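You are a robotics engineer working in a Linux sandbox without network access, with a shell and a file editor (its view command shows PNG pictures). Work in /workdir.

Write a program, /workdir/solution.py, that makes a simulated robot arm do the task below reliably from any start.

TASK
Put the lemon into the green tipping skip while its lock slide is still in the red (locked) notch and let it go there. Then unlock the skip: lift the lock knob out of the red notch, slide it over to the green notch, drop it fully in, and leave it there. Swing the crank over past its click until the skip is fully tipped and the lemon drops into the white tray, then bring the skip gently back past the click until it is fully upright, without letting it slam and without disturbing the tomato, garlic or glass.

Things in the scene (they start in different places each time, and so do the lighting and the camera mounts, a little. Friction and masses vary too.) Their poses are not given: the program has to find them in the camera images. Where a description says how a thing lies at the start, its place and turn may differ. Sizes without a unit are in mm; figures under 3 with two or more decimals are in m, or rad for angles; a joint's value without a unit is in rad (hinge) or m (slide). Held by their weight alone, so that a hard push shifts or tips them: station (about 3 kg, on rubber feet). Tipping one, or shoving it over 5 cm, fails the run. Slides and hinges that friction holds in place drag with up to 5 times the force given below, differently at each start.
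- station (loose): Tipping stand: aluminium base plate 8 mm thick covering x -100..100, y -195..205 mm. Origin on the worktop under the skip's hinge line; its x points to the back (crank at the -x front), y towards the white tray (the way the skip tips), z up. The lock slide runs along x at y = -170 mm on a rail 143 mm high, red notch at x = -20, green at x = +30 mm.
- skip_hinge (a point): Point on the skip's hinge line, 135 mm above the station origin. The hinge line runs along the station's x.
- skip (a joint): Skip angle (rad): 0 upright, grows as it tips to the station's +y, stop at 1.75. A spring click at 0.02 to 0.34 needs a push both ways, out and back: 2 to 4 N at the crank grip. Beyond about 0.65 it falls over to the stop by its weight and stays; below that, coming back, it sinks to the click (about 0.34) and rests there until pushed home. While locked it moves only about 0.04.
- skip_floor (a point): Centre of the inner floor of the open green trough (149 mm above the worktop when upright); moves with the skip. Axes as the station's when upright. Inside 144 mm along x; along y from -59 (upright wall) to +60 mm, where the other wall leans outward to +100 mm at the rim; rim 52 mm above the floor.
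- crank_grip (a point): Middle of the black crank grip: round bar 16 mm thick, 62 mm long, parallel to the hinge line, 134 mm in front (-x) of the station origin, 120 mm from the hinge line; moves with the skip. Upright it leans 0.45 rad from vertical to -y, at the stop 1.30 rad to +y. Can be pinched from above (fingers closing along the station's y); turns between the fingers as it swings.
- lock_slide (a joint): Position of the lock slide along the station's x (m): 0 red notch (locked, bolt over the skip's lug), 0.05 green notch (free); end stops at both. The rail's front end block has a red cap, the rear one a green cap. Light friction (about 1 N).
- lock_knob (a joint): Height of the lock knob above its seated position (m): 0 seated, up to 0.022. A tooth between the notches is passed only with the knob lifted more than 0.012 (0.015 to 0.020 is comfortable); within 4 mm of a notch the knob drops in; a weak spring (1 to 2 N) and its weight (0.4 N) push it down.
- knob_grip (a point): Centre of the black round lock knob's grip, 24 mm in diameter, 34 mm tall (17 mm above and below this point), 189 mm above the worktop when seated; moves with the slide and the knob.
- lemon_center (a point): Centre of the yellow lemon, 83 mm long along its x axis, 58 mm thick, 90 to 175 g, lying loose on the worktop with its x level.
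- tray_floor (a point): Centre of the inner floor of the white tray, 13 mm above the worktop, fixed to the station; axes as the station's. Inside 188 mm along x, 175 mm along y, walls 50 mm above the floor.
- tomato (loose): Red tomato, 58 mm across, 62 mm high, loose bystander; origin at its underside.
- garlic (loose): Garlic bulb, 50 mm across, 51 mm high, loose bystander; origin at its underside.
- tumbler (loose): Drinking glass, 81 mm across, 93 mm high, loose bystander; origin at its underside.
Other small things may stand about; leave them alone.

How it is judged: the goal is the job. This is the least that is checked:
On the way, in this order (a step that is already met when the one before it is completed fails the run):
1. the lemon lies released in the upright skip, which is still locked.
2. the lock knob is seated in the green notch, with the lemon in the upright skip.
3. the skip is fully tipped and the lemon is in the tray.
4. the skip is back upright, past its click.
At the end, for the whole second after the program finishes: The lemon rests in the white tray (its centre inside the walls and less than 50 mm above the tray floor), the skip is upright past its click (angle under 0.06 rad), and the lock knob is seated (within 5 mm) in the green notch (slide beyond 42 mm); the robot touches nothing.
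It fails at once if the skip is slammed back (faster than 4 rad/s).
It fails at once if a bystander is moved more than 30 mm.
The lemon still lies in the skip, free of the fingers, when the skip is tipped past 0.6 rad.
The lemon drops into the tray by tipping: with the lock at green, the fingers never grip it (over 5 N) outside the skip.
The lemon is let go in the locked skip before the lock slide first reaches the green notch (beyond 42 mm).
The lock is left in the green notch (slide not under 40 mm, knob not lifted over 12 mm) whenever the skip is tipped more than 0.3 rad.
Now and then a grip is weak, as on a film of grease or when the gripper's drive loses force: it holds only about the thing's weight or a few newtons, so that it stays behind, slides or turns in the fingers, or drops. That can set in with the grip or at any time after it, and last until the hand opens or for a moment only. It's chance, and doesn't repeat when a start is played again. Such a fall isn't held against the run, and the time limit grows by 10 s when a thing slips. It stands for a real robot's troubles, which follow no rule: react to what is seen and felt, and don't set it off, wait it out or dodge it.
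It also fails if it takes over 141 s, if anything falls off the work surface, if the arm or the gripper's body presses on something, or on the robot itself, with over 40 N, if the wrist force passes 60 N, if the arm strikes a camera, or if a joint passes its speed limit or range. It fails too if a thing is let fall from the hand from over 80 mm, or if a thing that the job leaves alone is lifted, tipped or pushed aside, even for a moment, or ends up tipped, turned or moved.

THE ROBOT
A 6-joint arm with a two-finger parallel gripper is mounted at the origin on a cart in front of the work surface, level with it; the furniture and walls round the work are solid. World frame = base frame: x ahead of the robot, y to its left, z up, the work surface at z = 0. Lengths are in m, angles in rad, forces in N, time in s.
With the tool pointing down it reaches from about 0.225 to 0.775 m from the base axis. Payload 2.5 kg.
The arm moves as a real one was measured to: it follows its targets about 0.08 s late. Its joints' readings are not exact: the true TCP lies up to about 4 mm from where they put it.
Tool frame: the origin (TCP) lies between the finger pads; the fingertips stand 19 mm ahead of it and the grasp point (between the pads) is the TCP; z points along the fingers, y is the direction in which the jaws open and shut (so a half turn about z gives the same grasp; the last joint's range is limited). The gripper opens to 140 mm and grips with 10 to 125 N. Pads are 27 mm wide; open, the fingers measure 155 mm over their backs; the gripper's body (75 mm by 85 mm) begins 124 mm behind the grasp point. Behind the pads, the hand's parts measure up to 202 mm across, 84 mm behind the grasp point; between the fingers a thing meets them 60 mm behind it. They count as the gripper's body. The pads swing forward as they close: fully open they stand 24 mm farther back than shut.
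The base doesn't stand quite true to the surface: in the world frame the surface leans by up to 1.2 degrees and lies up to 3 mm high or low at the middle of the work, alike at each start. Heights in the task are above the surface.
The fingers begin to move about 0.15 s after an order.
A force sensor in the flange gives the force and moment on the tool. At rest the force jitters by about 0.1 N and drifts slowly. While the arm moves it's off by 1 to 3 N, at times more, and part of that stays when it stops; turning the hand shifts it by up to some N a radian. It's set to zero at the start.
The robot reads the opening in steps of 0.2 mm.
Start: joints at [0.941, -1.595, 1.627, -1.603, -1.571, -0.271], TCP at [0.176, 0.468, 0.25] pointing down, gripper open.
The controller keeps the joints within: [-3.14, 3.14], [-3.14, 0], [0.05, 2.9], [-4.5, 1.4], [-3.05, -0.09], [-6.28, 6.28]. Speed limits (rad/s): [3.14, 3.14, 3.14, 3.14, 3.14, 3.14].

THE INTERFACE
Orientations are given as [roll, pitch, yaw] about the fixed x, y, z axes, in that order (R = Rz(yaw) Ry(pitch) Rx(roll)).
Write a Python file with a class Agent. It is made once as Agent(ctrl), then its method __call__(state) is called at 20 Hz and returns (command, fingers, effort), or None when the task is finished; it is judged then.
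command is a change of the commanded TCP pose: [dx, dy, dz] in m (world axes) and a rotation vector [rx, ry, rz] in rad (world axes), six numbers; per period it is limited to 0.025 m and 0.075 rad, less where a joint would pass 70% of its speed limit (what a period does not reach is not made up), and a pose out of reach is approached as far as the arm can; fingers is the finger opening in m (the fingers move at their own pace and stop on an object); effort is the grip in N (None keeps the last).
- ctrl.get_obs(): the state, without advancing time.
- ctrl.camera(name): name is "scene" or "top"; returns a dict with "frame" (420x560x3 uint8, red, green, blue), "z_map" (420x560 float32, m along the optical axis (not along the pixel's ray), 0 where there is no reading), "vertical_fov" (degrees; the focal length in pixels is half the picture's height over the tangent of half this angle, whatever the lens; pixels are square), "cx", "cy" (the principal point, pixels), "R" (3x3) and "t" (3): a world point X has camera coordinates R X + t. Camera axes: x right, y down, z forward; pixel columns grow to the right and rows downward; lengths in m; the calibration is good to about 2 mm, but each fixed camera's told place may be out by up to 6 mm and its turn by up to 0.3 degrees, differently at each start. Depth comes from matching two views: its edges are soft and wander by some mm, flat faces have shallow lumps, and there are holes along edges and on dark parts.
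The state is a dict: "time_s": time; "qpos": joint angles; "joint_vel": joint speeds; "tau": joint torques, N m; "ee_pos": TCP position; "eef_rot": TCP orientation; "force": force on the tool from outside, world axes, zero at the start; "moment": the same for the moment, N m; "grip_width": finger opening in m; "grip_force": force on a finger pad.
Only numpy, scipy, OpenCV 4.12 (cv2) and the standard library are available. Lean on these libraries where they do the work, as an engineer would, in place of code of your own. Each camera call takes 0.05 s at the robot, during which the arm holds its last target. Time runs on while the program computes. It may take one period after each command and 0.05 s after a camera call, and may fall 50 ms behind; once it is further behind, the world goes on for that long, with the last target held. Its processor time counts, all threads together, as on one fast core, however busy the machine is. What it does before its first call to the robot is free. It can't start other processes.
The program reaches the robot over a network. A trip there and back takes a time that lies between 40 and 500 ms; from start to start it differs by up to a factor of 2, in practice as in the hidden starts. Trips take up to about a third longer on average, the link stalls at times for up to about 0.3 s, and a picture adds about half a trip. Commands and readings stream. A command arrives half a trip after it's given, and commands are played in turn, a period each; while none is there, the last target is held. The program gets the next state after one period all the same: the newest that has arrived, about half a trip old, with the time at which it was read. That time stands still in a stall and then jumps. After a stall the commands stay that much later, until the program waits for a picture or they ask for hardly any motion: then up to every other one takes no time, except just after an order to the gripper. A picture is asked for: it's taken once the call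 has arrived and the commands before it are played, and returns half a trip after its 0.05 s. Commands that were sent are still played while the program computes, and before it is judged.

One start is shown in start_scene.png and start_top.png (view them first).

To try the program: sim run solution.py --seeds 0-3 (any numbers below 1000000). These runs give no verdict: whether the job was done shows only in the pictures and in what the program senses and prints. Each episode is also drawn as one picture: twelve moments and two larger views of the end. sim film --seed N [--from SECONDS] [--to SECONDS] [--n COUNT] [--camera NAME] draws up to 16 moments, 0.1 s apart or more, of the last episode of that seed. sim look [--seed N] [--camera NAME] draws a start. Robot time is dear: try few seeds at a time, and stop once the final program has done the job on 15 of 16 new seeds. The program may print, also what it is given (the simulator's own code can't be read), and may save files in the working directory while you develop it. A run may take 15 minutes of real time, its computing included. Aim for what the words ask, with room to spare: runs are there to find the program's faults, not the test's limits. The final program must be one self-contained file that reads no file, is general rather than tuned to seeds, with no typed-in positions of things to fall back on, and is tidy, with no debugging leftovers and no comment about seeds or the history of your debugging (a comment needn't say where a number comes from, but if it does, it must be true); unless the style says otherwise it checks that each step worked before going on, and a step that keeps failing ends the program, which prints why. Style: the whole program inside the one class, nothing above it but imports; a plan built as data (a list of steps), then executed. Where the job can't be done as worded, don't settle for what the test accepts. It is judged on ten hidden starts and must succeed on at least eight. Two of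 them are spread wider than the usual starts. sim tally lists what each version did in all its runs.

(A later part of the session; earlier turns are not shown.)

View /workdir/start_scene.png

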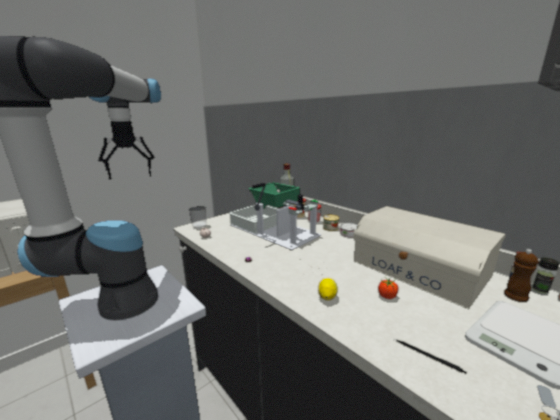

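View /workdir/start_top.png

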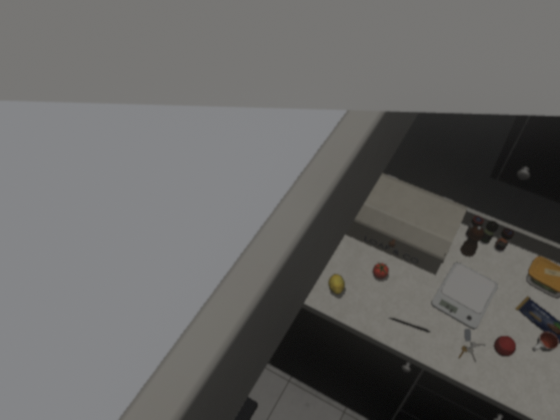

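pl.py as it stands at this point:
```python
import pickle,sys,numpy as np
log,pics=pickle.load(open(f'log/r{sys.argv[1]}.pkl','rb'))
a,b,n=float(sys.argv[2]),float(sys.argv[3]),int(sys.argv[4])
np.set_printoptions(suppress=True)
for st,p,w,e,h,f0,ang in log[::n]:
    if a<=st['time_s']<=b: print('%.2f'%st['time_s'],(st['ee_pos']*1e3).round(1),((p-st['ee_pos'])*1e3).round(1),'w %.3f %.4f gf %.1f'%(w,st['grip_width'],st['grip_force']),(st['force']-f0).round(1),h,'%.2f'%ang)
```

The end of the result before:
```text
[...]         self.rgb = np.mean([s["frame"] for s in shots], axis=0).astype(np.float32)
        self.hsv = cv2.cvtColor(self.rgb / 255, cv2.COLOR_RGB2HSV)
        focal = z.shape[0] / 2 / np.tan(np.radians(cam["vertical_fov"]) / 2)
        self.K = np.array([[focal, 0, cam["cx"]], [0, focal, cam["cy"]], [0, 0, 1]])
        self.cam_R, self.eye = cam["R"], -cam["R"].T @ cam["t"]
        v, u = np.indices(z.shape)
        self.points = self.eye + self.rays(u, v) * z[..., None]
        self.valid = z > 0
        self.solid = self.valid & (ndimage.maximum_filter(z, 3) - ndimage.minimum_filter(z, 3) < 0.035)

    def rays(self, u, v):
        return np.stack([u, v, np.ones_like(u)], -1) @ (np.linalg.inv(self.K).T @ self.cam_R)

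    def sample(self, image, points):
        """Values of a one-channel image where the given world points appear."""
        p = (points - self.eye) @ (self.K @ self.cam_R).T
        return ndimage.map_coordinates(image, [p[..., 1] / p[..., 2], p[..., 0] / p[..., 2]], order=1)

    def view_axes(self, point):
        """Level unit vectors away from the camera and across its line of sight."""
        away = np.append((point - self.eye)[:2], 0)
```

```bash
cd /workdir; md5sum solution.py; sim run solution.py --seeds 1000-1007 | grep -v "survey: done\|locate hand: done\|printed"
```

```text
1cbe206a8e191a1a787493d82e5e4582  solution.py
seed 1000: ran (73.88 s, 0.7 s of it while the program computed)
  peaks (forces smoothed over 0.04 s; joint_speed as a share of its limit): {'wrist_N': 14.46, 'joint_speed': 0.32}
      15.5 s  pick lemon: done
      26.3 s  load skip: done
      42.1 s  unlock: done
      58.5 s  tip skip: done
      72.3 s  return skip: done
      72.3 s  check skip: done
      72.3 s  check tray: done
seed 1001: ran (100.12 s, 0.86 s of it while the program computed)
  peaks (forces smoothed over 0.04 s; joint_speed as a share of its limit): {'wrist_N': 18.4, 'joint_speed': 0.27}
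      18.1 s  pick lemon: the grip on the lemon is slack
      34.3 s  pick lemon: done
      47.1 s  load skip: done
      66.1 s  unlock: done
      82.9 s  tip skip: done
      98.4 s  return skip: done
      98.4 s  check skip: done
      98.4 s  check tray: done
seed 1002: ran (76.53 s, 0.72 s of it while the program computed)
  peaks (forces smoothed over 0.04 s; joint_speed as a share of its limit): {'wrist_N': 11.72, 'joint_speed': 0.22}
      16.7 s  pick lemon: done
      28.6 s  load skip: done
      44.8 s  unlock: done
      60.9 s  tip skip: done
      74.9 s  return skip: done
      74.9 s  check skip: done
      74.9 s  check tray: done
seed 1003: ran (80.14 s, 0.76 s of it while the program computed)
  peaks (forces smoothed over 0.04 s; joint_speed as a share of its limit): {'wrist_N': 17.07, 'joint_speed': 0.42}
      17.6 s  pick lemon: done
      29.9 s  load skip: done
      47.3 s  unlock: done
      63.4 s  tip skip: done
      78.5 s  return skip: done
      78.5 s  check skip: done
      78.5 s  check tray: done
seed 1004: ran (80.2 s, 0.72 s of it while the program computed)
  peaks (forces smoothed over 0.04 s; joint_speed as a share of its limit): {'wrist_N': 14.67, 'joint_speed': 0.25}
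      17.5 s  pick lemon: done
      29.5 s  load skip: done
      46.7 s  unlock: done
      63.8 s  tip skip: done
      78.6 s  return skip: done
      78.6 s  check skip: done
      78.6 s  check tray: done
seed 1005: ran (78.78 s, 0.62 s of it while the program computed)
  peaks (forces smoothed over 0.04 s; joint_speed as a share of its limit): {'wrist_N': 10.06, 'joint_speed': 0.47}
      18.0 s  pick lemon: done
      29.8 s  load skip: done
      47.1 s  unlock: done
      63.1 s  tip skip: done
      77.2 s  return skip: done
      77.2 s  check skip: done
      77.2 s  check tray: done
seed 1006: ran (77.94 s, 0.72 s of it while the program computed)
  peaks (forces smoothed over 0.04 s; joint_speed as a share of its limit): {'wrist_N': 11.18, 'joint_speed': 0.23}
      17.1 s  pick lemon: done
      29.3 s  load skip: done
      45.8 s  unlock: done
      62.0 s  tip skip: done
      76.3 s  return skip: done
      76.3 s  check skip: done
      76.3 s  check tray: done
seed 1007: ran (75.77 s, 0.64 s of it while the program computed)
  peaks (forces smoothed over 0.04 s; joint_speed as a share of its limit): {'wrist_N': 14.37, 'joint_speed': 0.31}
      15.8 s  pick lemon: done
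      26.7 s  load skip: done
      43.6 s  unlock: done
      60.3 s  tip skip: done
      74.2 s  return skip: done
      74.2 s  check skip: done
      74.2 s  check tray: done
seed 1000 drawn, picture: /workdir/pics/film_37_1000.png
seed 1001 drawn, picture: /workdir/pics/film_37_1001.png
seed 1002 drawn, picture: /workdir/pics/film_37_1002.png
seed 1003 drawn, picture: /workdir/pics/film_37_1003.png
seed 1004 drawn, picture: /workdir/pics/film_37_1004.png
seed 1005 drawn, picture: /workdir/pics/film_37_1005.png
seed 1006 drawn, picture: /workdir/pics/film_37_1006.png
seed 1007 drawn, picture: /workdir/pics/film_37_1007.png
8 run
```

```bash
cd /workdir; sim run solution.py --seeds 1008-1015 | grep -v "survey: done\|locate hand: done\|printed\|drawn"
python3 - <<'E'
import cv2,glob,numpy as np
ims=[]
for s in range(1000,1016):
    im=cv2.imread(sorted(glob.glob(f'pics/film_*_{s}.png'))[-1])[790:1020,780:1040]
    im=cv2.resize(im,None,fx=1.8,fy=1.8,interpolation=cv2.INTER_CUBIC);cv2.putText(im,str(s),(4,18),0,.6,(0,255,255));ims.append(im)
cv2.imwrite('a.png',np.vstack([np.hstack(ims[i:i+4]) for i in range(0,16,4)]))
E
```

View /workdir/a.png

```text
seed 1008: ran (72.21 s, 0.71 s of it while the program computed)
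  peaks (forces smoothed over 0.04 s; joint_speed as a share of its limit): {'wrist_N': 14.46, 'joint_speed': 0.29}
      15.9 s  pick lemon: done
      27.0 s  load skip: done
      42.2 s  unlock: done
      56.9 s  tip skip: done
      70.6 s  return skip: done
      70.6 s  check skip: done
      70.6 s  check tray: done
seed 1009: ran (76.0 s, 0.67 s of it while the program computed)
  peaks (forces smoothed over 0.04 s; joint_speed as a share of its limit): {'wrist_N': 11.76, 'joint_speed': 0.26}
      16.8 s  pick lemon: done
      27.9 s  load skip: done
      45.0 s  unlock: done
      60.3 s  tip skip: done
      74.4 s  return skip: done
      74.4 s  check skip: done
      74.4 s  check tray: done
seed 1010: ran (86.58 s, 0.88 s of it while the program computed)
  peaks (forces smoothed over 0.04 s; joint_speed as a share of its limit): {'wrist_N': 14.21, 'joint_speed': 0.32}
      19.7 s  pick lemon: done
      33.2 s  load skip: done
      50.7 s  unlock: done
      68.9 s  tip skip: done
      84.9 s  return skip: done
      84.9 s  check skip: done
      84.9 s  check tray: done
seed 1011: ran (83.74 s, 0.66 s of it while the program computed)
  peaks (forces smoothed over 0.04 s; joint_speed as a share of its limit): {'wrist_N': 14.63, 'joint_speed': 0.37}
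      18.1 s  pick lemon: done
      31.0 s  load skip: done
      47.8 s  unlock: done
      66.6 s  tip skip: done
      82.1 s  return skip: done
      82.1 s  check skip: done
      82.1 s  check tray: done
seed 1012: ran (78.1 s, 0.65 s of it while the program computed)
  peaks (forces smoothed over 0.04 s; joint_speed as a share of its limit): {'wrist_N': 13.59, 'joint_speed': 0.21}
      16.7 s  pick lemon: done
      28.9 s  load skip: done
      46.5 s  unlock: done
      62.0 s  tip skip: done
      76.5 s  return skip: done
      76.5 s  check skip: done
      76.5 s  check tray: done
seed 1013: ran (78.95 s, 0.74 s of it while the program computed)
  peaks (forces smoothed over 0.04 s; joint_speed as a share of its limit): {'wrist_N': 18.1, 'joint_speed': 0.31}
      17.4 s  pick lemon: done
      29.9 s  load skip: done
      47.7 s  unlock: done
      63.6 s  tip skip: done
      77.3 s  return skip: done
      77.3 s  check skip: done
      77.3 s  check tray: done
seed 1014: ran (75.28 s, 0.74 s of it while the program computed)
  peaks (forces smoothed over 0.04 s; joint_speed as a share of its limit): {'wrist_N': 21.17, 'joint_speed': 0.25}
      16.4 s  pick lemon: done
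      27.4 s  load skip: done
      45.5 s  unlock: done
      59.6 s  tip skip: done
      73.7 s  return skip: done
      73.7 s  check skip: done
      73.7 s  check tray: done
seed 1015: ran (77.83 s, 0.62 s of it while the program computed)
  peaks (forces smoothed over 0.04 s; joint_speed as a share of its limit): {'wrist_N': 12.47, 'joint_speed': 0.23}
      17.0 s  pick lemon: done
      28.8 s  load skip: done
      46.0 s  unlock: done
      62.1 s  tip skip: done
      76.2 s  return skip: done
      76.2 s  check skip: done
      76.2 s  check tray: done
8 run
```

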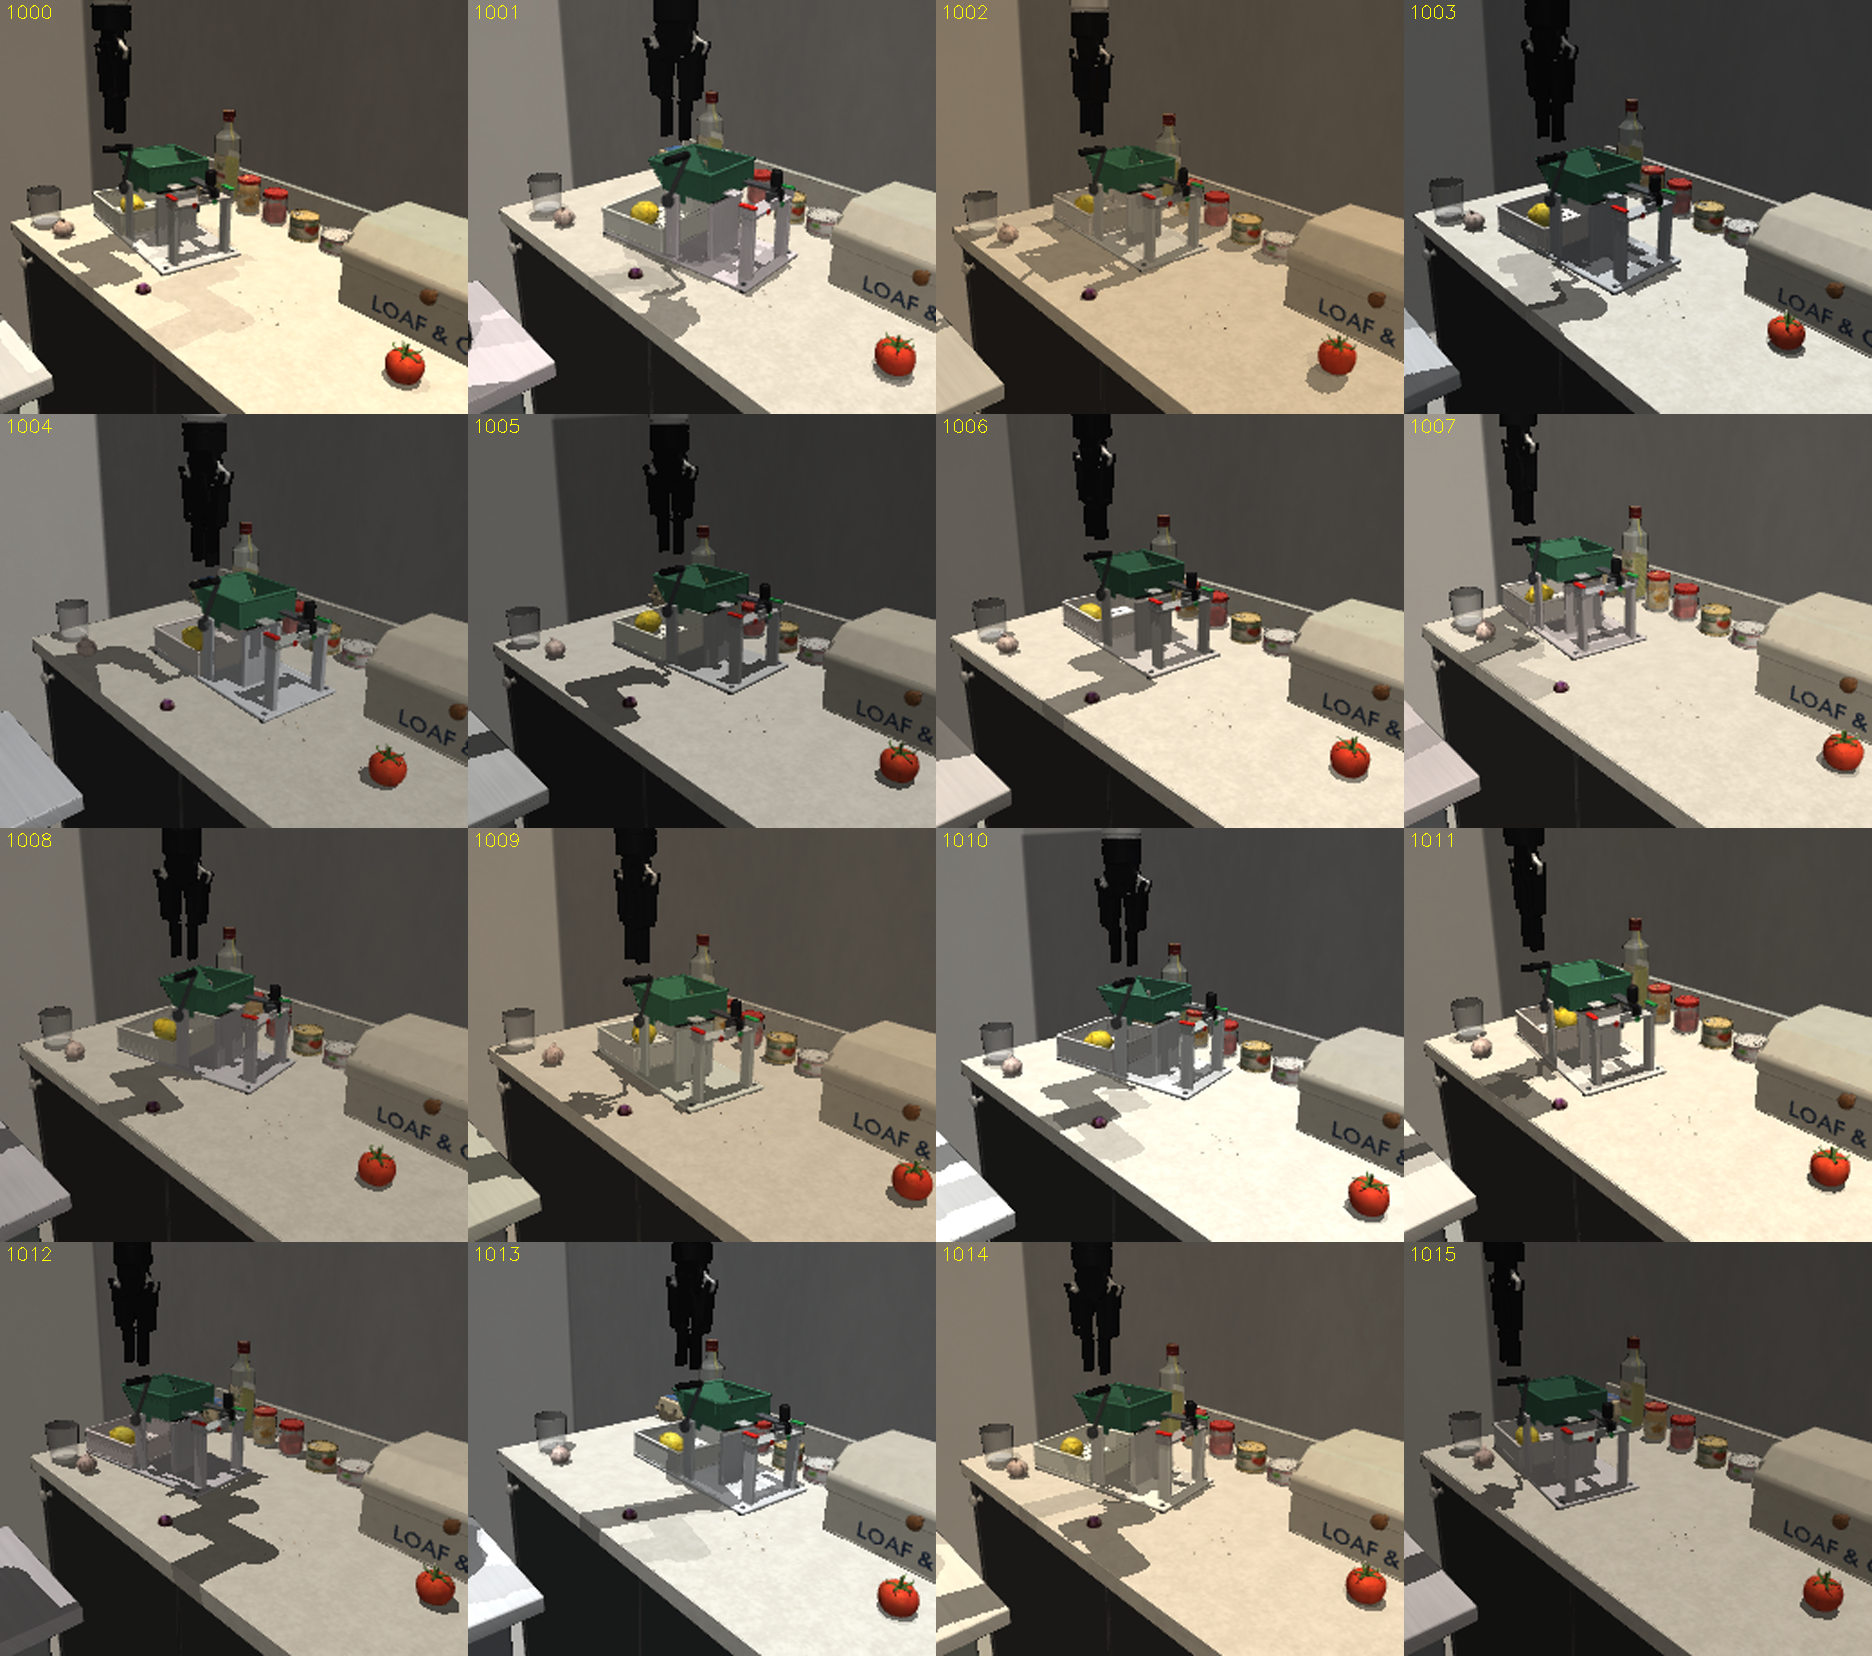

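```bash
cd /workdir; sim film --seed 1001 --from 15 --to 21 --n 12 | tee /tmp/o; cp $(grep -o '/workdir/pics/[^ ]*png' /tmp/o) /tmp/slip.png; sim tally; md5sum solution.py; grep -n "seed\|open(\|pickle" solution.py; mkdir -p /tmp/dev; mv cap*.py dev.py f1.py f2.py k*.py lib.py mont.py pl.py t.py tail.py touch.py v.py v2.py w.py a.png b.png acc.pkl data hand log __pycache__ /tmp/dev; ls
```

View /tmp/slip.png

```text
picture: /workdir/pics/part_0_1001.png
version 1, cap.py: 2 runs, on seeds 0-1; peak wrist force 0 N, highest fall 0 mm, largest shift of a thing to be left alone 0 mm
version 2, cap.py: 8 runs, on seeds 0-7; peak wrist force 0 N, highest fall 0 mm, largest shift of a thing to be left alone 0 mm
version 3, cap2.py: 3 runs, on seeds 0-2; peak wrist force 1 N, highest fall 0 mm, largest shift of a thing to be left alone 0 mm
version 4, touch.py: 1 runs, on seeds 0; peak wrist force 11 N, highest fall 0 mm, largest shift of a thing to be left alone 13 mm
version 5, dev.py: 1 runs, on seeds 1; peak wrist force 24 N, highest fall 92 mm, largest shift of a thing to be left alone 0 mm
version 6, touch.py: 2 runs, on seeds 0-1; peak wrist force 25 N, highest fall 0 mm, largest shift of a thing to be left alone 0 mm
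version 7, dev.py: 4 runs, on seeds 2-5; peak wrist force 18 N, highest fall 102 mm, largest shift of a thing to be left alone 0 mm
version 8, dev.py: 6 runs, on seeds 10-15; peak wrist force 20 N, highest fall 99 mm, largest shift of a thing to be left alone 0 mm
version 9, f1.py: 1 runs, on seeds 20; peak wrist force 13 N, highest fall 40 mm, largest shift of a thing to be left alone 0 mm
version 10, f2.py: 1 runs, on seeds 21; peak wrist force 33 N, highest fall 83 mm, largest shift of a thing to be left alone 0 mm
version 11, solution.py as it stands: 16 runs, on seeds 1000-1015; peak wrist force 21 N, highest fall 100 mm, largest shift of a thing to be left alone 0 mm
1cbe206a8e191a1a787493d82e5e4582  solution.py
pics
solution.py
start_scene.png
start_top.png
mv: cannot stat '__pycache__': No such file or directory
```

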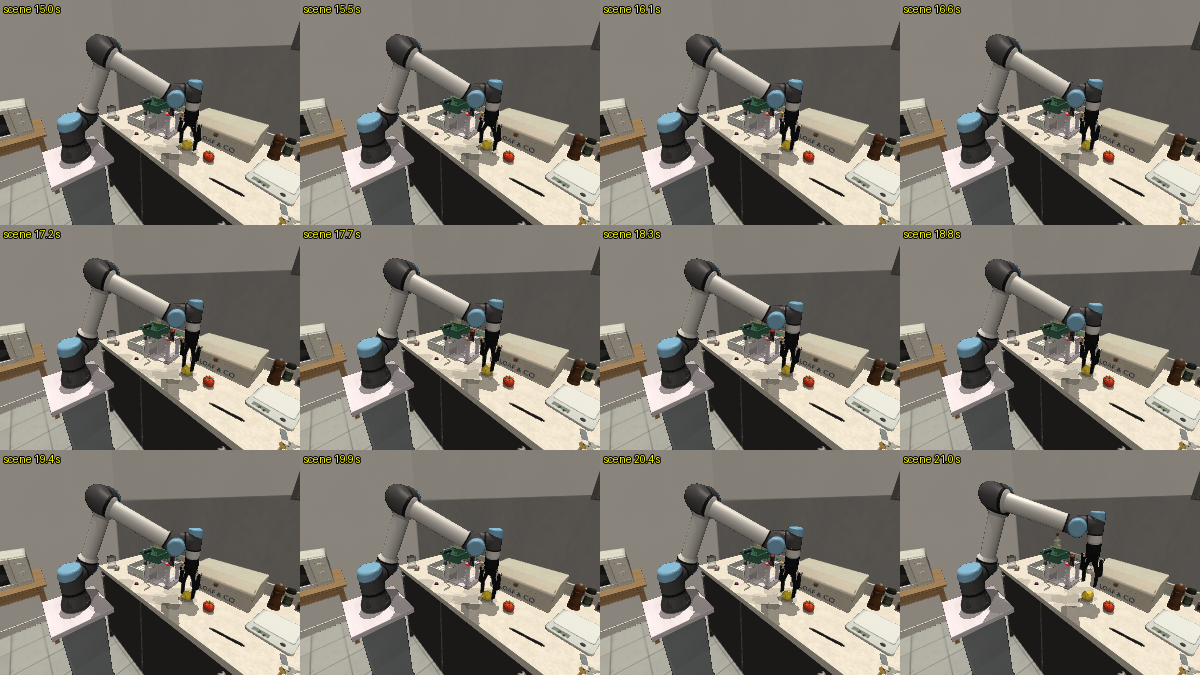

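```bash
cd /workdir; f(){ cp $(sim film --seed $1 --from $2 --to $3 --n 16 | grep -o '/workdir/pics/[^ ]*png') /tmp/$4.png; }
f 20 77.5 82.5 a; f 20 15.2 16.7 b; f 1003 54.5 59.5 c; f 1003 25.5 28.5 d
python3 - <<'E'
import cv2,numpy as np
rows=[]
for n in 'acbd':
    im=cv2.imread(f'/tmp/{n}.png');print(im.shape);h,w=225,300
    t=[im[r*h:(r+1)*h,c*w:(c+1)*w] for r in range(4) for c in range(4)]
    box=(slice(75,135),slice(105,175)) if n in'acd' else (slice(105,165),slice(145,215))
    t=[cv2.resize(x[box],None,fx=3.4,fy=3.4,interpolation=cv2.INTER_CUBIC) for x in t]
    rows+=[np.hstack(t[:8]),np.hstack(t[8:])]
cv2.imwrite('/tmp/e.png',np.vstack(rows))
E
cd /tmp/dev; python3 pl.py 14 15.2 16.5 1; python3 pl.py 14 77 84 10
```

View /tmp/e.png

```text
(900, 1200, 3)
(900, 1200, 3)
(900, 1200, 3)
(900, 1200, 3)
15.25 [ 498.9 -326.9   59.5] [ 0.2 -0.2 62.5] w 0.048 0.0538 gf 16.0 [-0.3 -0.4 -2.6] lemon 0.00
15.30 [ 498.8 -326.8   62.7] [ 0.2 -0.2 69.4] w 0.048 0.0538 gf 16.0 [-0.2  0.4 -3. ] lemon 0.00
15.35 [ 498.8 -326.8   67.3] [ 0.2 -0.2 74.7] w 0.048 0.0538 gf 16.0 [-0.3  0.3 -1.5] lemon 0.00
15.40 [ 498.8 -326.8   73.4] [ 0.2 -0.2 78.6] w 0.048 0.0538 gf 16.0 [ 0.8  0.5 -1.5] lemon 0.00
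15.45 [ 498.9 -326.9   80.9] [ 0.2 -0.2 81.1] w 0.048 0.0538 gf 16.0 [ 0.2  0.5 -1.6] lemon 0.00
15.50 [ 498.9 -326.9   89.8] [ 0.2 -0.2 82.3] w 0.048 0.0538 gf 16.0 [-0.2  1.  -1.4] lemon 0.00
15.55 [ 499.  -327.    99.5] [ 0.1 -0.1 82.5] w 0.048 0.0545 gf 3.1 [-0.1  1.  -2.4] lemon 0.00
15.60 [ 499.1 -327.1  109.6] [-0.   0.  82.4] w 0.048 0.0658 gf 0.0 [-1.1  0.6 -0.5] lemon 0.00
15.64 [ 499.1 -327.1  118. ] [-0.1  0.1 84. ] w 0.048 0.0697 gf 0.0 [ 1.  -0.1 -1.1] lemon 0.00
15.70 [ 499.1 -327.1  129.7] [-0.1  0.1 82.3] w 0.048 0.0699 gf 0.0 [ 0.3 -0.4 -0.4] lemon 0.00
15.75 [ 499.1 -327.1  139.8] [-0.1  0.1 82.3] w 0.048 0.0699 gf 0.0 [-0.9 -0.8 -0.2] lemon 0.00
15.80 [ 499.1 -327.1  149.8] [-0.1  0.1 82.2] w 0.048 0.0690 gf 0.0 [ 0.1  0.3 -0.7] lemon 0.00
15.85 [ 499.1 -327.1  159.8] [-0.1  0.1 80.6] w 0.048 0.0580 gf 0.0 [-0.3  0.6 -0.3] lemon 0.00
15.90 [ 499.1 -327.1  169.8] [-0.1  0.1 70.6] w 0.048 0.0488 gf 0.0 [-0.1  1.5  0.2] lemon 0.00
15.95 [ 499.1 -327.1  179.8] [-0.1  0.1 60.6] w 0.048 0.0481 gf 0.0 [-0.5  0.8 -0.6] lemon 0.00
16.01 [ 499.1 -327.1  191.4] [-0.1  0.1 48.9] w 0.048 0.0481 gf 0.0 [-0.1  0.4 -1.5] lemon 0.00
16.04 [ 499.1 -327.1  198.1] [-0.1  0.1 42.3] w 0.048 0.0481 gf 0.0 [-0.5  0.5 -1. ] lemon 0.00
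16.10 [ 499.1 -327.1  209.8] [-0.1  0.1 30.6] w 0.048 0.0481 gf 0.0 [-1.   0.9 -0.8] lemon 0.00
16.13 [ 499.1 -327.1  216.4] [-0.1  0.1 23.9] w 0.048 0.0481 gf 0.0 [-0.1  0.6 -1.4] lemon 0.00
16.20 [ 499.2 -327.2  229.5] [-0.1  0.1 10.9] w 0.048 0.0481 gf 0.0 [ 0.   1.4 -0.8] lemon 0.00
16.24 [ 499.3 -327.3  236.3] [-0.2  0.3  4.1] w 0.048 0.0481 gf 0.0 [-0.3  0.8  2.6] lemon 0.00
16.30 [ 499.4 -327.4  240.3] [-0.3  0.3  0.1] w 0.048 0.0481 gf 0.0 [-0.3  0.4  0.9] lemon 0.00
16.36 [ 499.2 -327.2  240.6] [-0.1  0.1 -0.3] w 0.048 0.0481 gf 0.0 [-0.4  0.  -0.2] lemon 0.00
16.40 [ 499.1 -327.1  240.5] [-0.1  0.1 -0.2] w 0.048 0.0481 gf 0.0 [-0.3 -0.2 -0.5] lemon 0.00
16.45 [ 499.1 -327.1  240.5] [-0.   0.  -0.1] w 0.068 0.0481 gf 0.0 [-0.3 -0.2 -0.2] lemon 0.00
16.50 [ 499.1 -327.1  240.4] [-0.  0. -0.] w 0.068 0.0481 gf 0.0 [-0.2 -0.3 -0.5] lemon 0.00
77.42 [407.9 179.8 245.9] [-0.2  5.9 -0.3] w 0.000 0.0149 gf 16.3 [-0.5 -2.3  3.6] crank 0.46
77.91 [407.8 188.  245.8] [-0.4 17.1 -2.2] w 0.000 0.0149 gf 16.2 [ 0.3 -2.6  2.3] crank 0.63
78.42 [407.7 207.8 243.2] [-0.4 16.  -4.9] w 0.000 0.0149 gf 16.2 [ 1.4 -1.2  2.9] crank 0.79
78.91 [407.6 226.1 237.6] [-0.5 15.2 -7.6] w 0.000 0.0149 gf 16.2 [ 2.7 -0.9  1.1] crank 0.96
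79.42 [407.6 244.1 228.6] [-0.6 13.2 -9.6] w 0.000 0.0149 gf 16.3 [4.4 0.3 1.5] crank 1.12
79.92 [407.6 259.7 217.1] [ -0.7  11.4 -11.7] w 0.000 0.0149 gf 16.4 [4.6 0.6 0.5] crank 1.29
80.42 [407.6 273.2 203.1] [ -0.7   9.4 -13.4] w 0.000 0.0149 gf 16.4 [5.9 0.9 0.7] crank 1.45
80.92 [407.7 284.2 187.1] [ -0.7   7.1 -14.8] w 0.000 0.0149 gf 16.5 [ 6.4  1.6 -1.1] crank 1.62
81.42 [407.7 292.4 169.5] [-0.8  2.5 -7.6] w 0.000 0.0149 gf 16.6 [ 6.5  1.9 -1.4] crank 1.71
81.92 [407.8 294.9 162.2] [-0.8  0.1 -0.5] w 0.000 0.0149 gf 16.6 [ 0.3  0.2 -0.1] crank 1.71
82.42 [407.8 295.  161.7] [-0.8  0.3 -1. ] w 0.000 0.0149 gf 16.6 [ 0.3 -0.4 -0.4] crank 1.72
82.92 [407.8 295.2 161. ] [-0.8  0.3 -1.3] w 0.000 0.0149 gf 16.6 [ 0.6 -0.4 -0.5] crank 1.73
83.42 [407.8 295.5 159.8] [-0.8  0.1 -0.4] w 0.000 0.0149 gf 16.6 [ 0.1 -0.6 -0.3] crank 1.73
83.92 [407.8 295.6 159.7] [-0.8  0.4 -1.6] w 0.000 0.0149 gf 16.6 [ 0.3 -0.6 -0. ] crank 1.74
```

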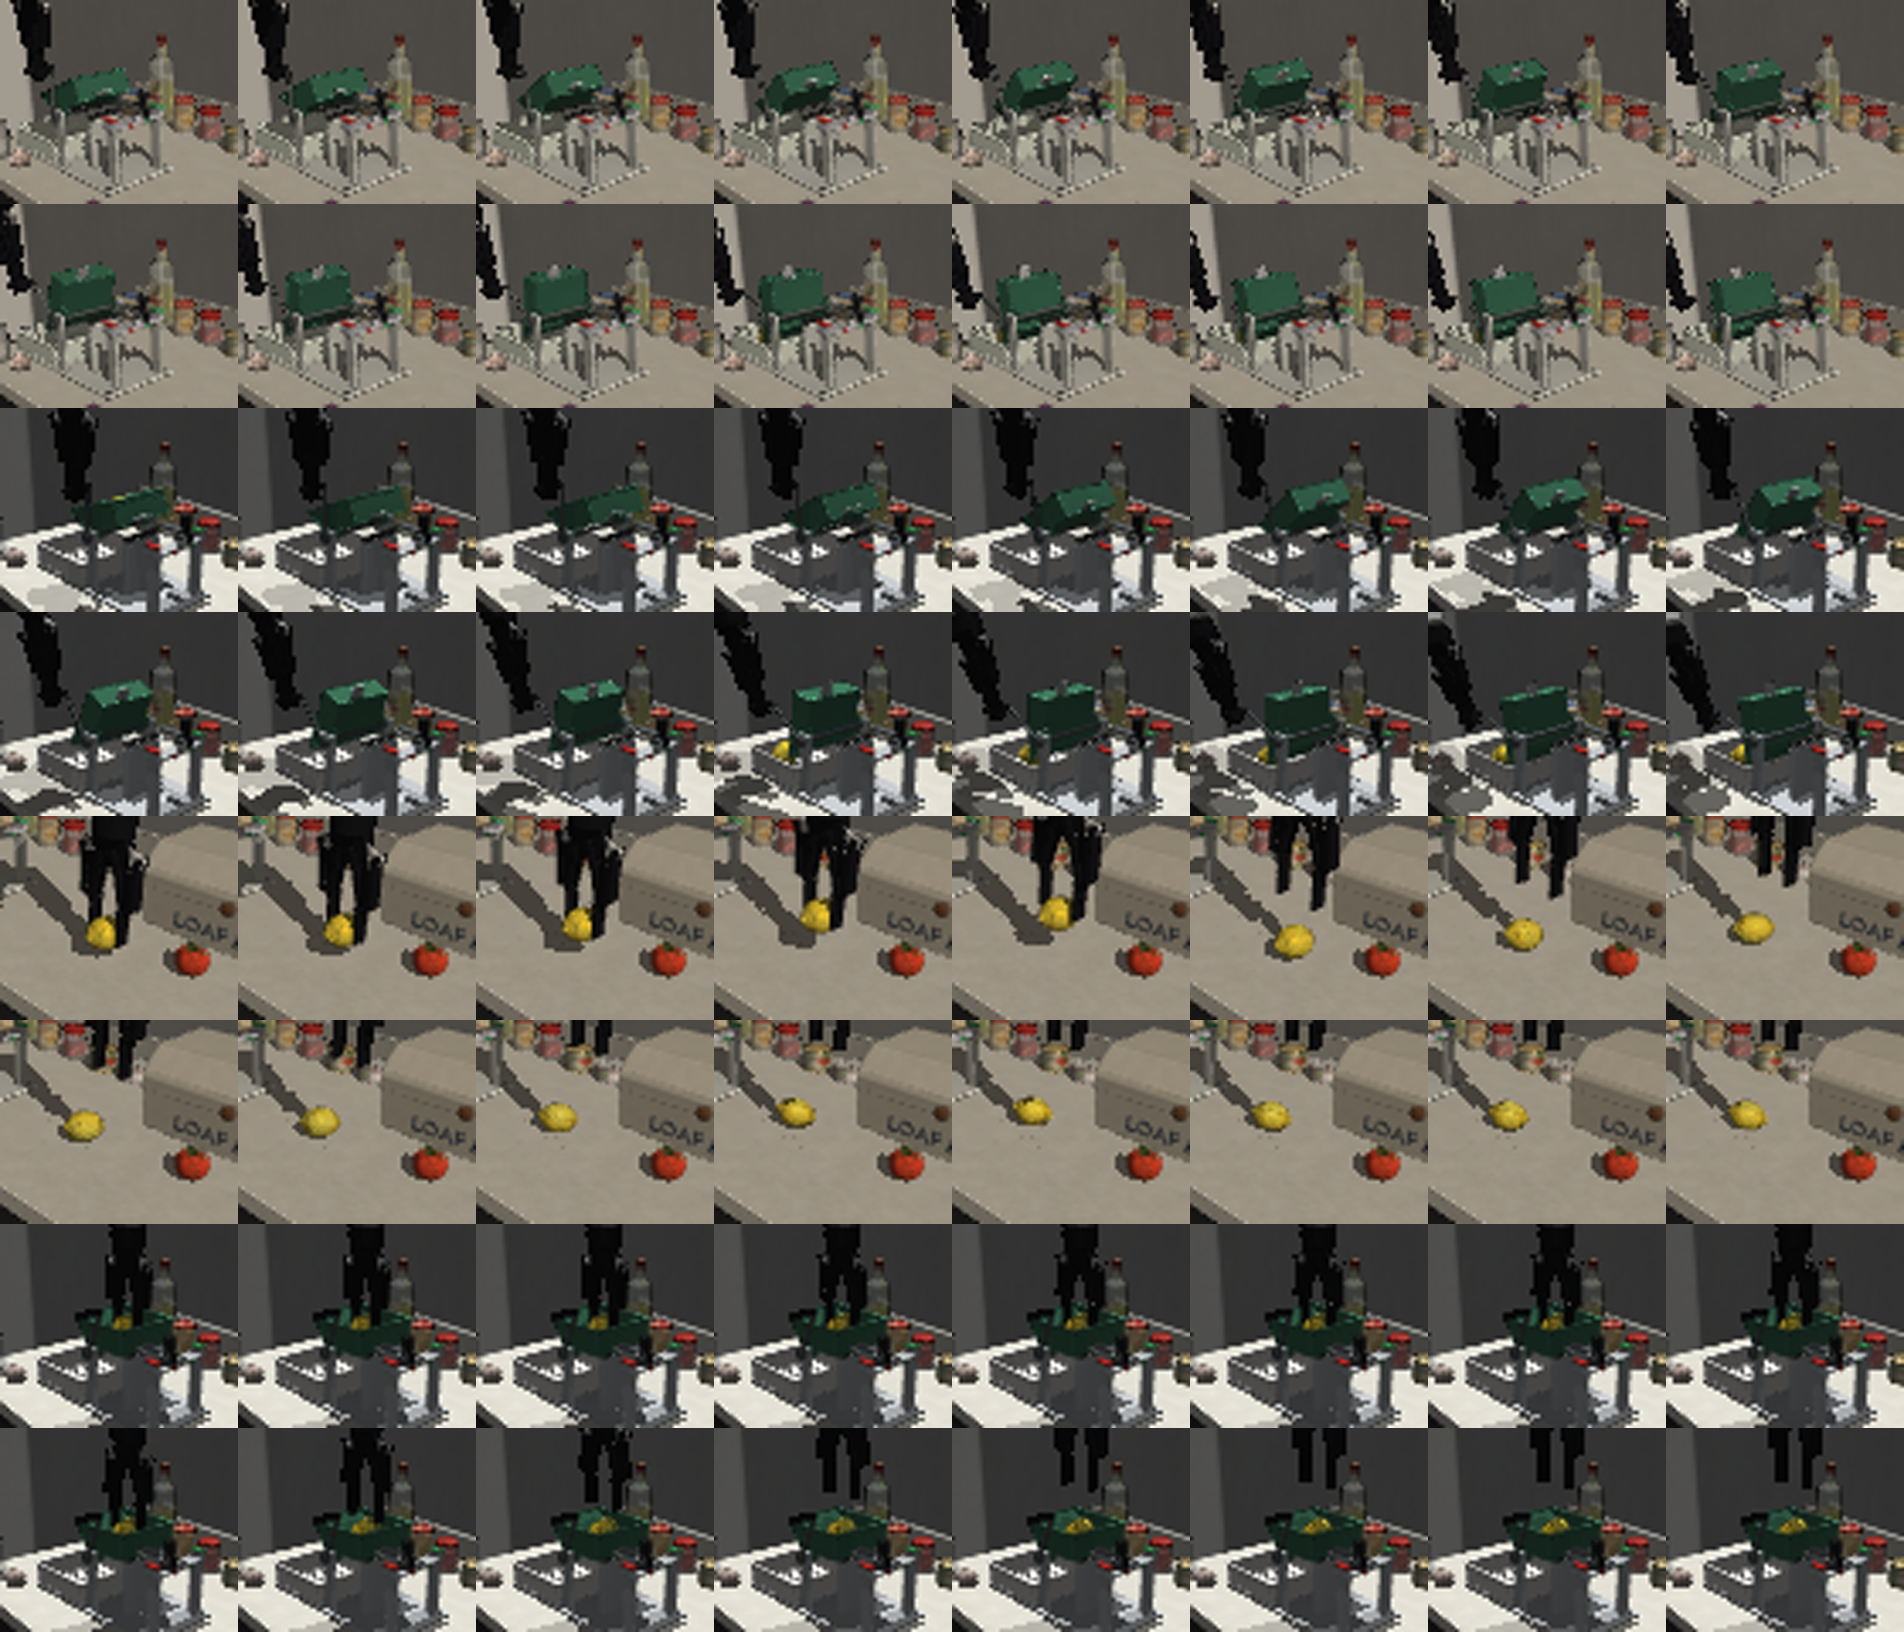

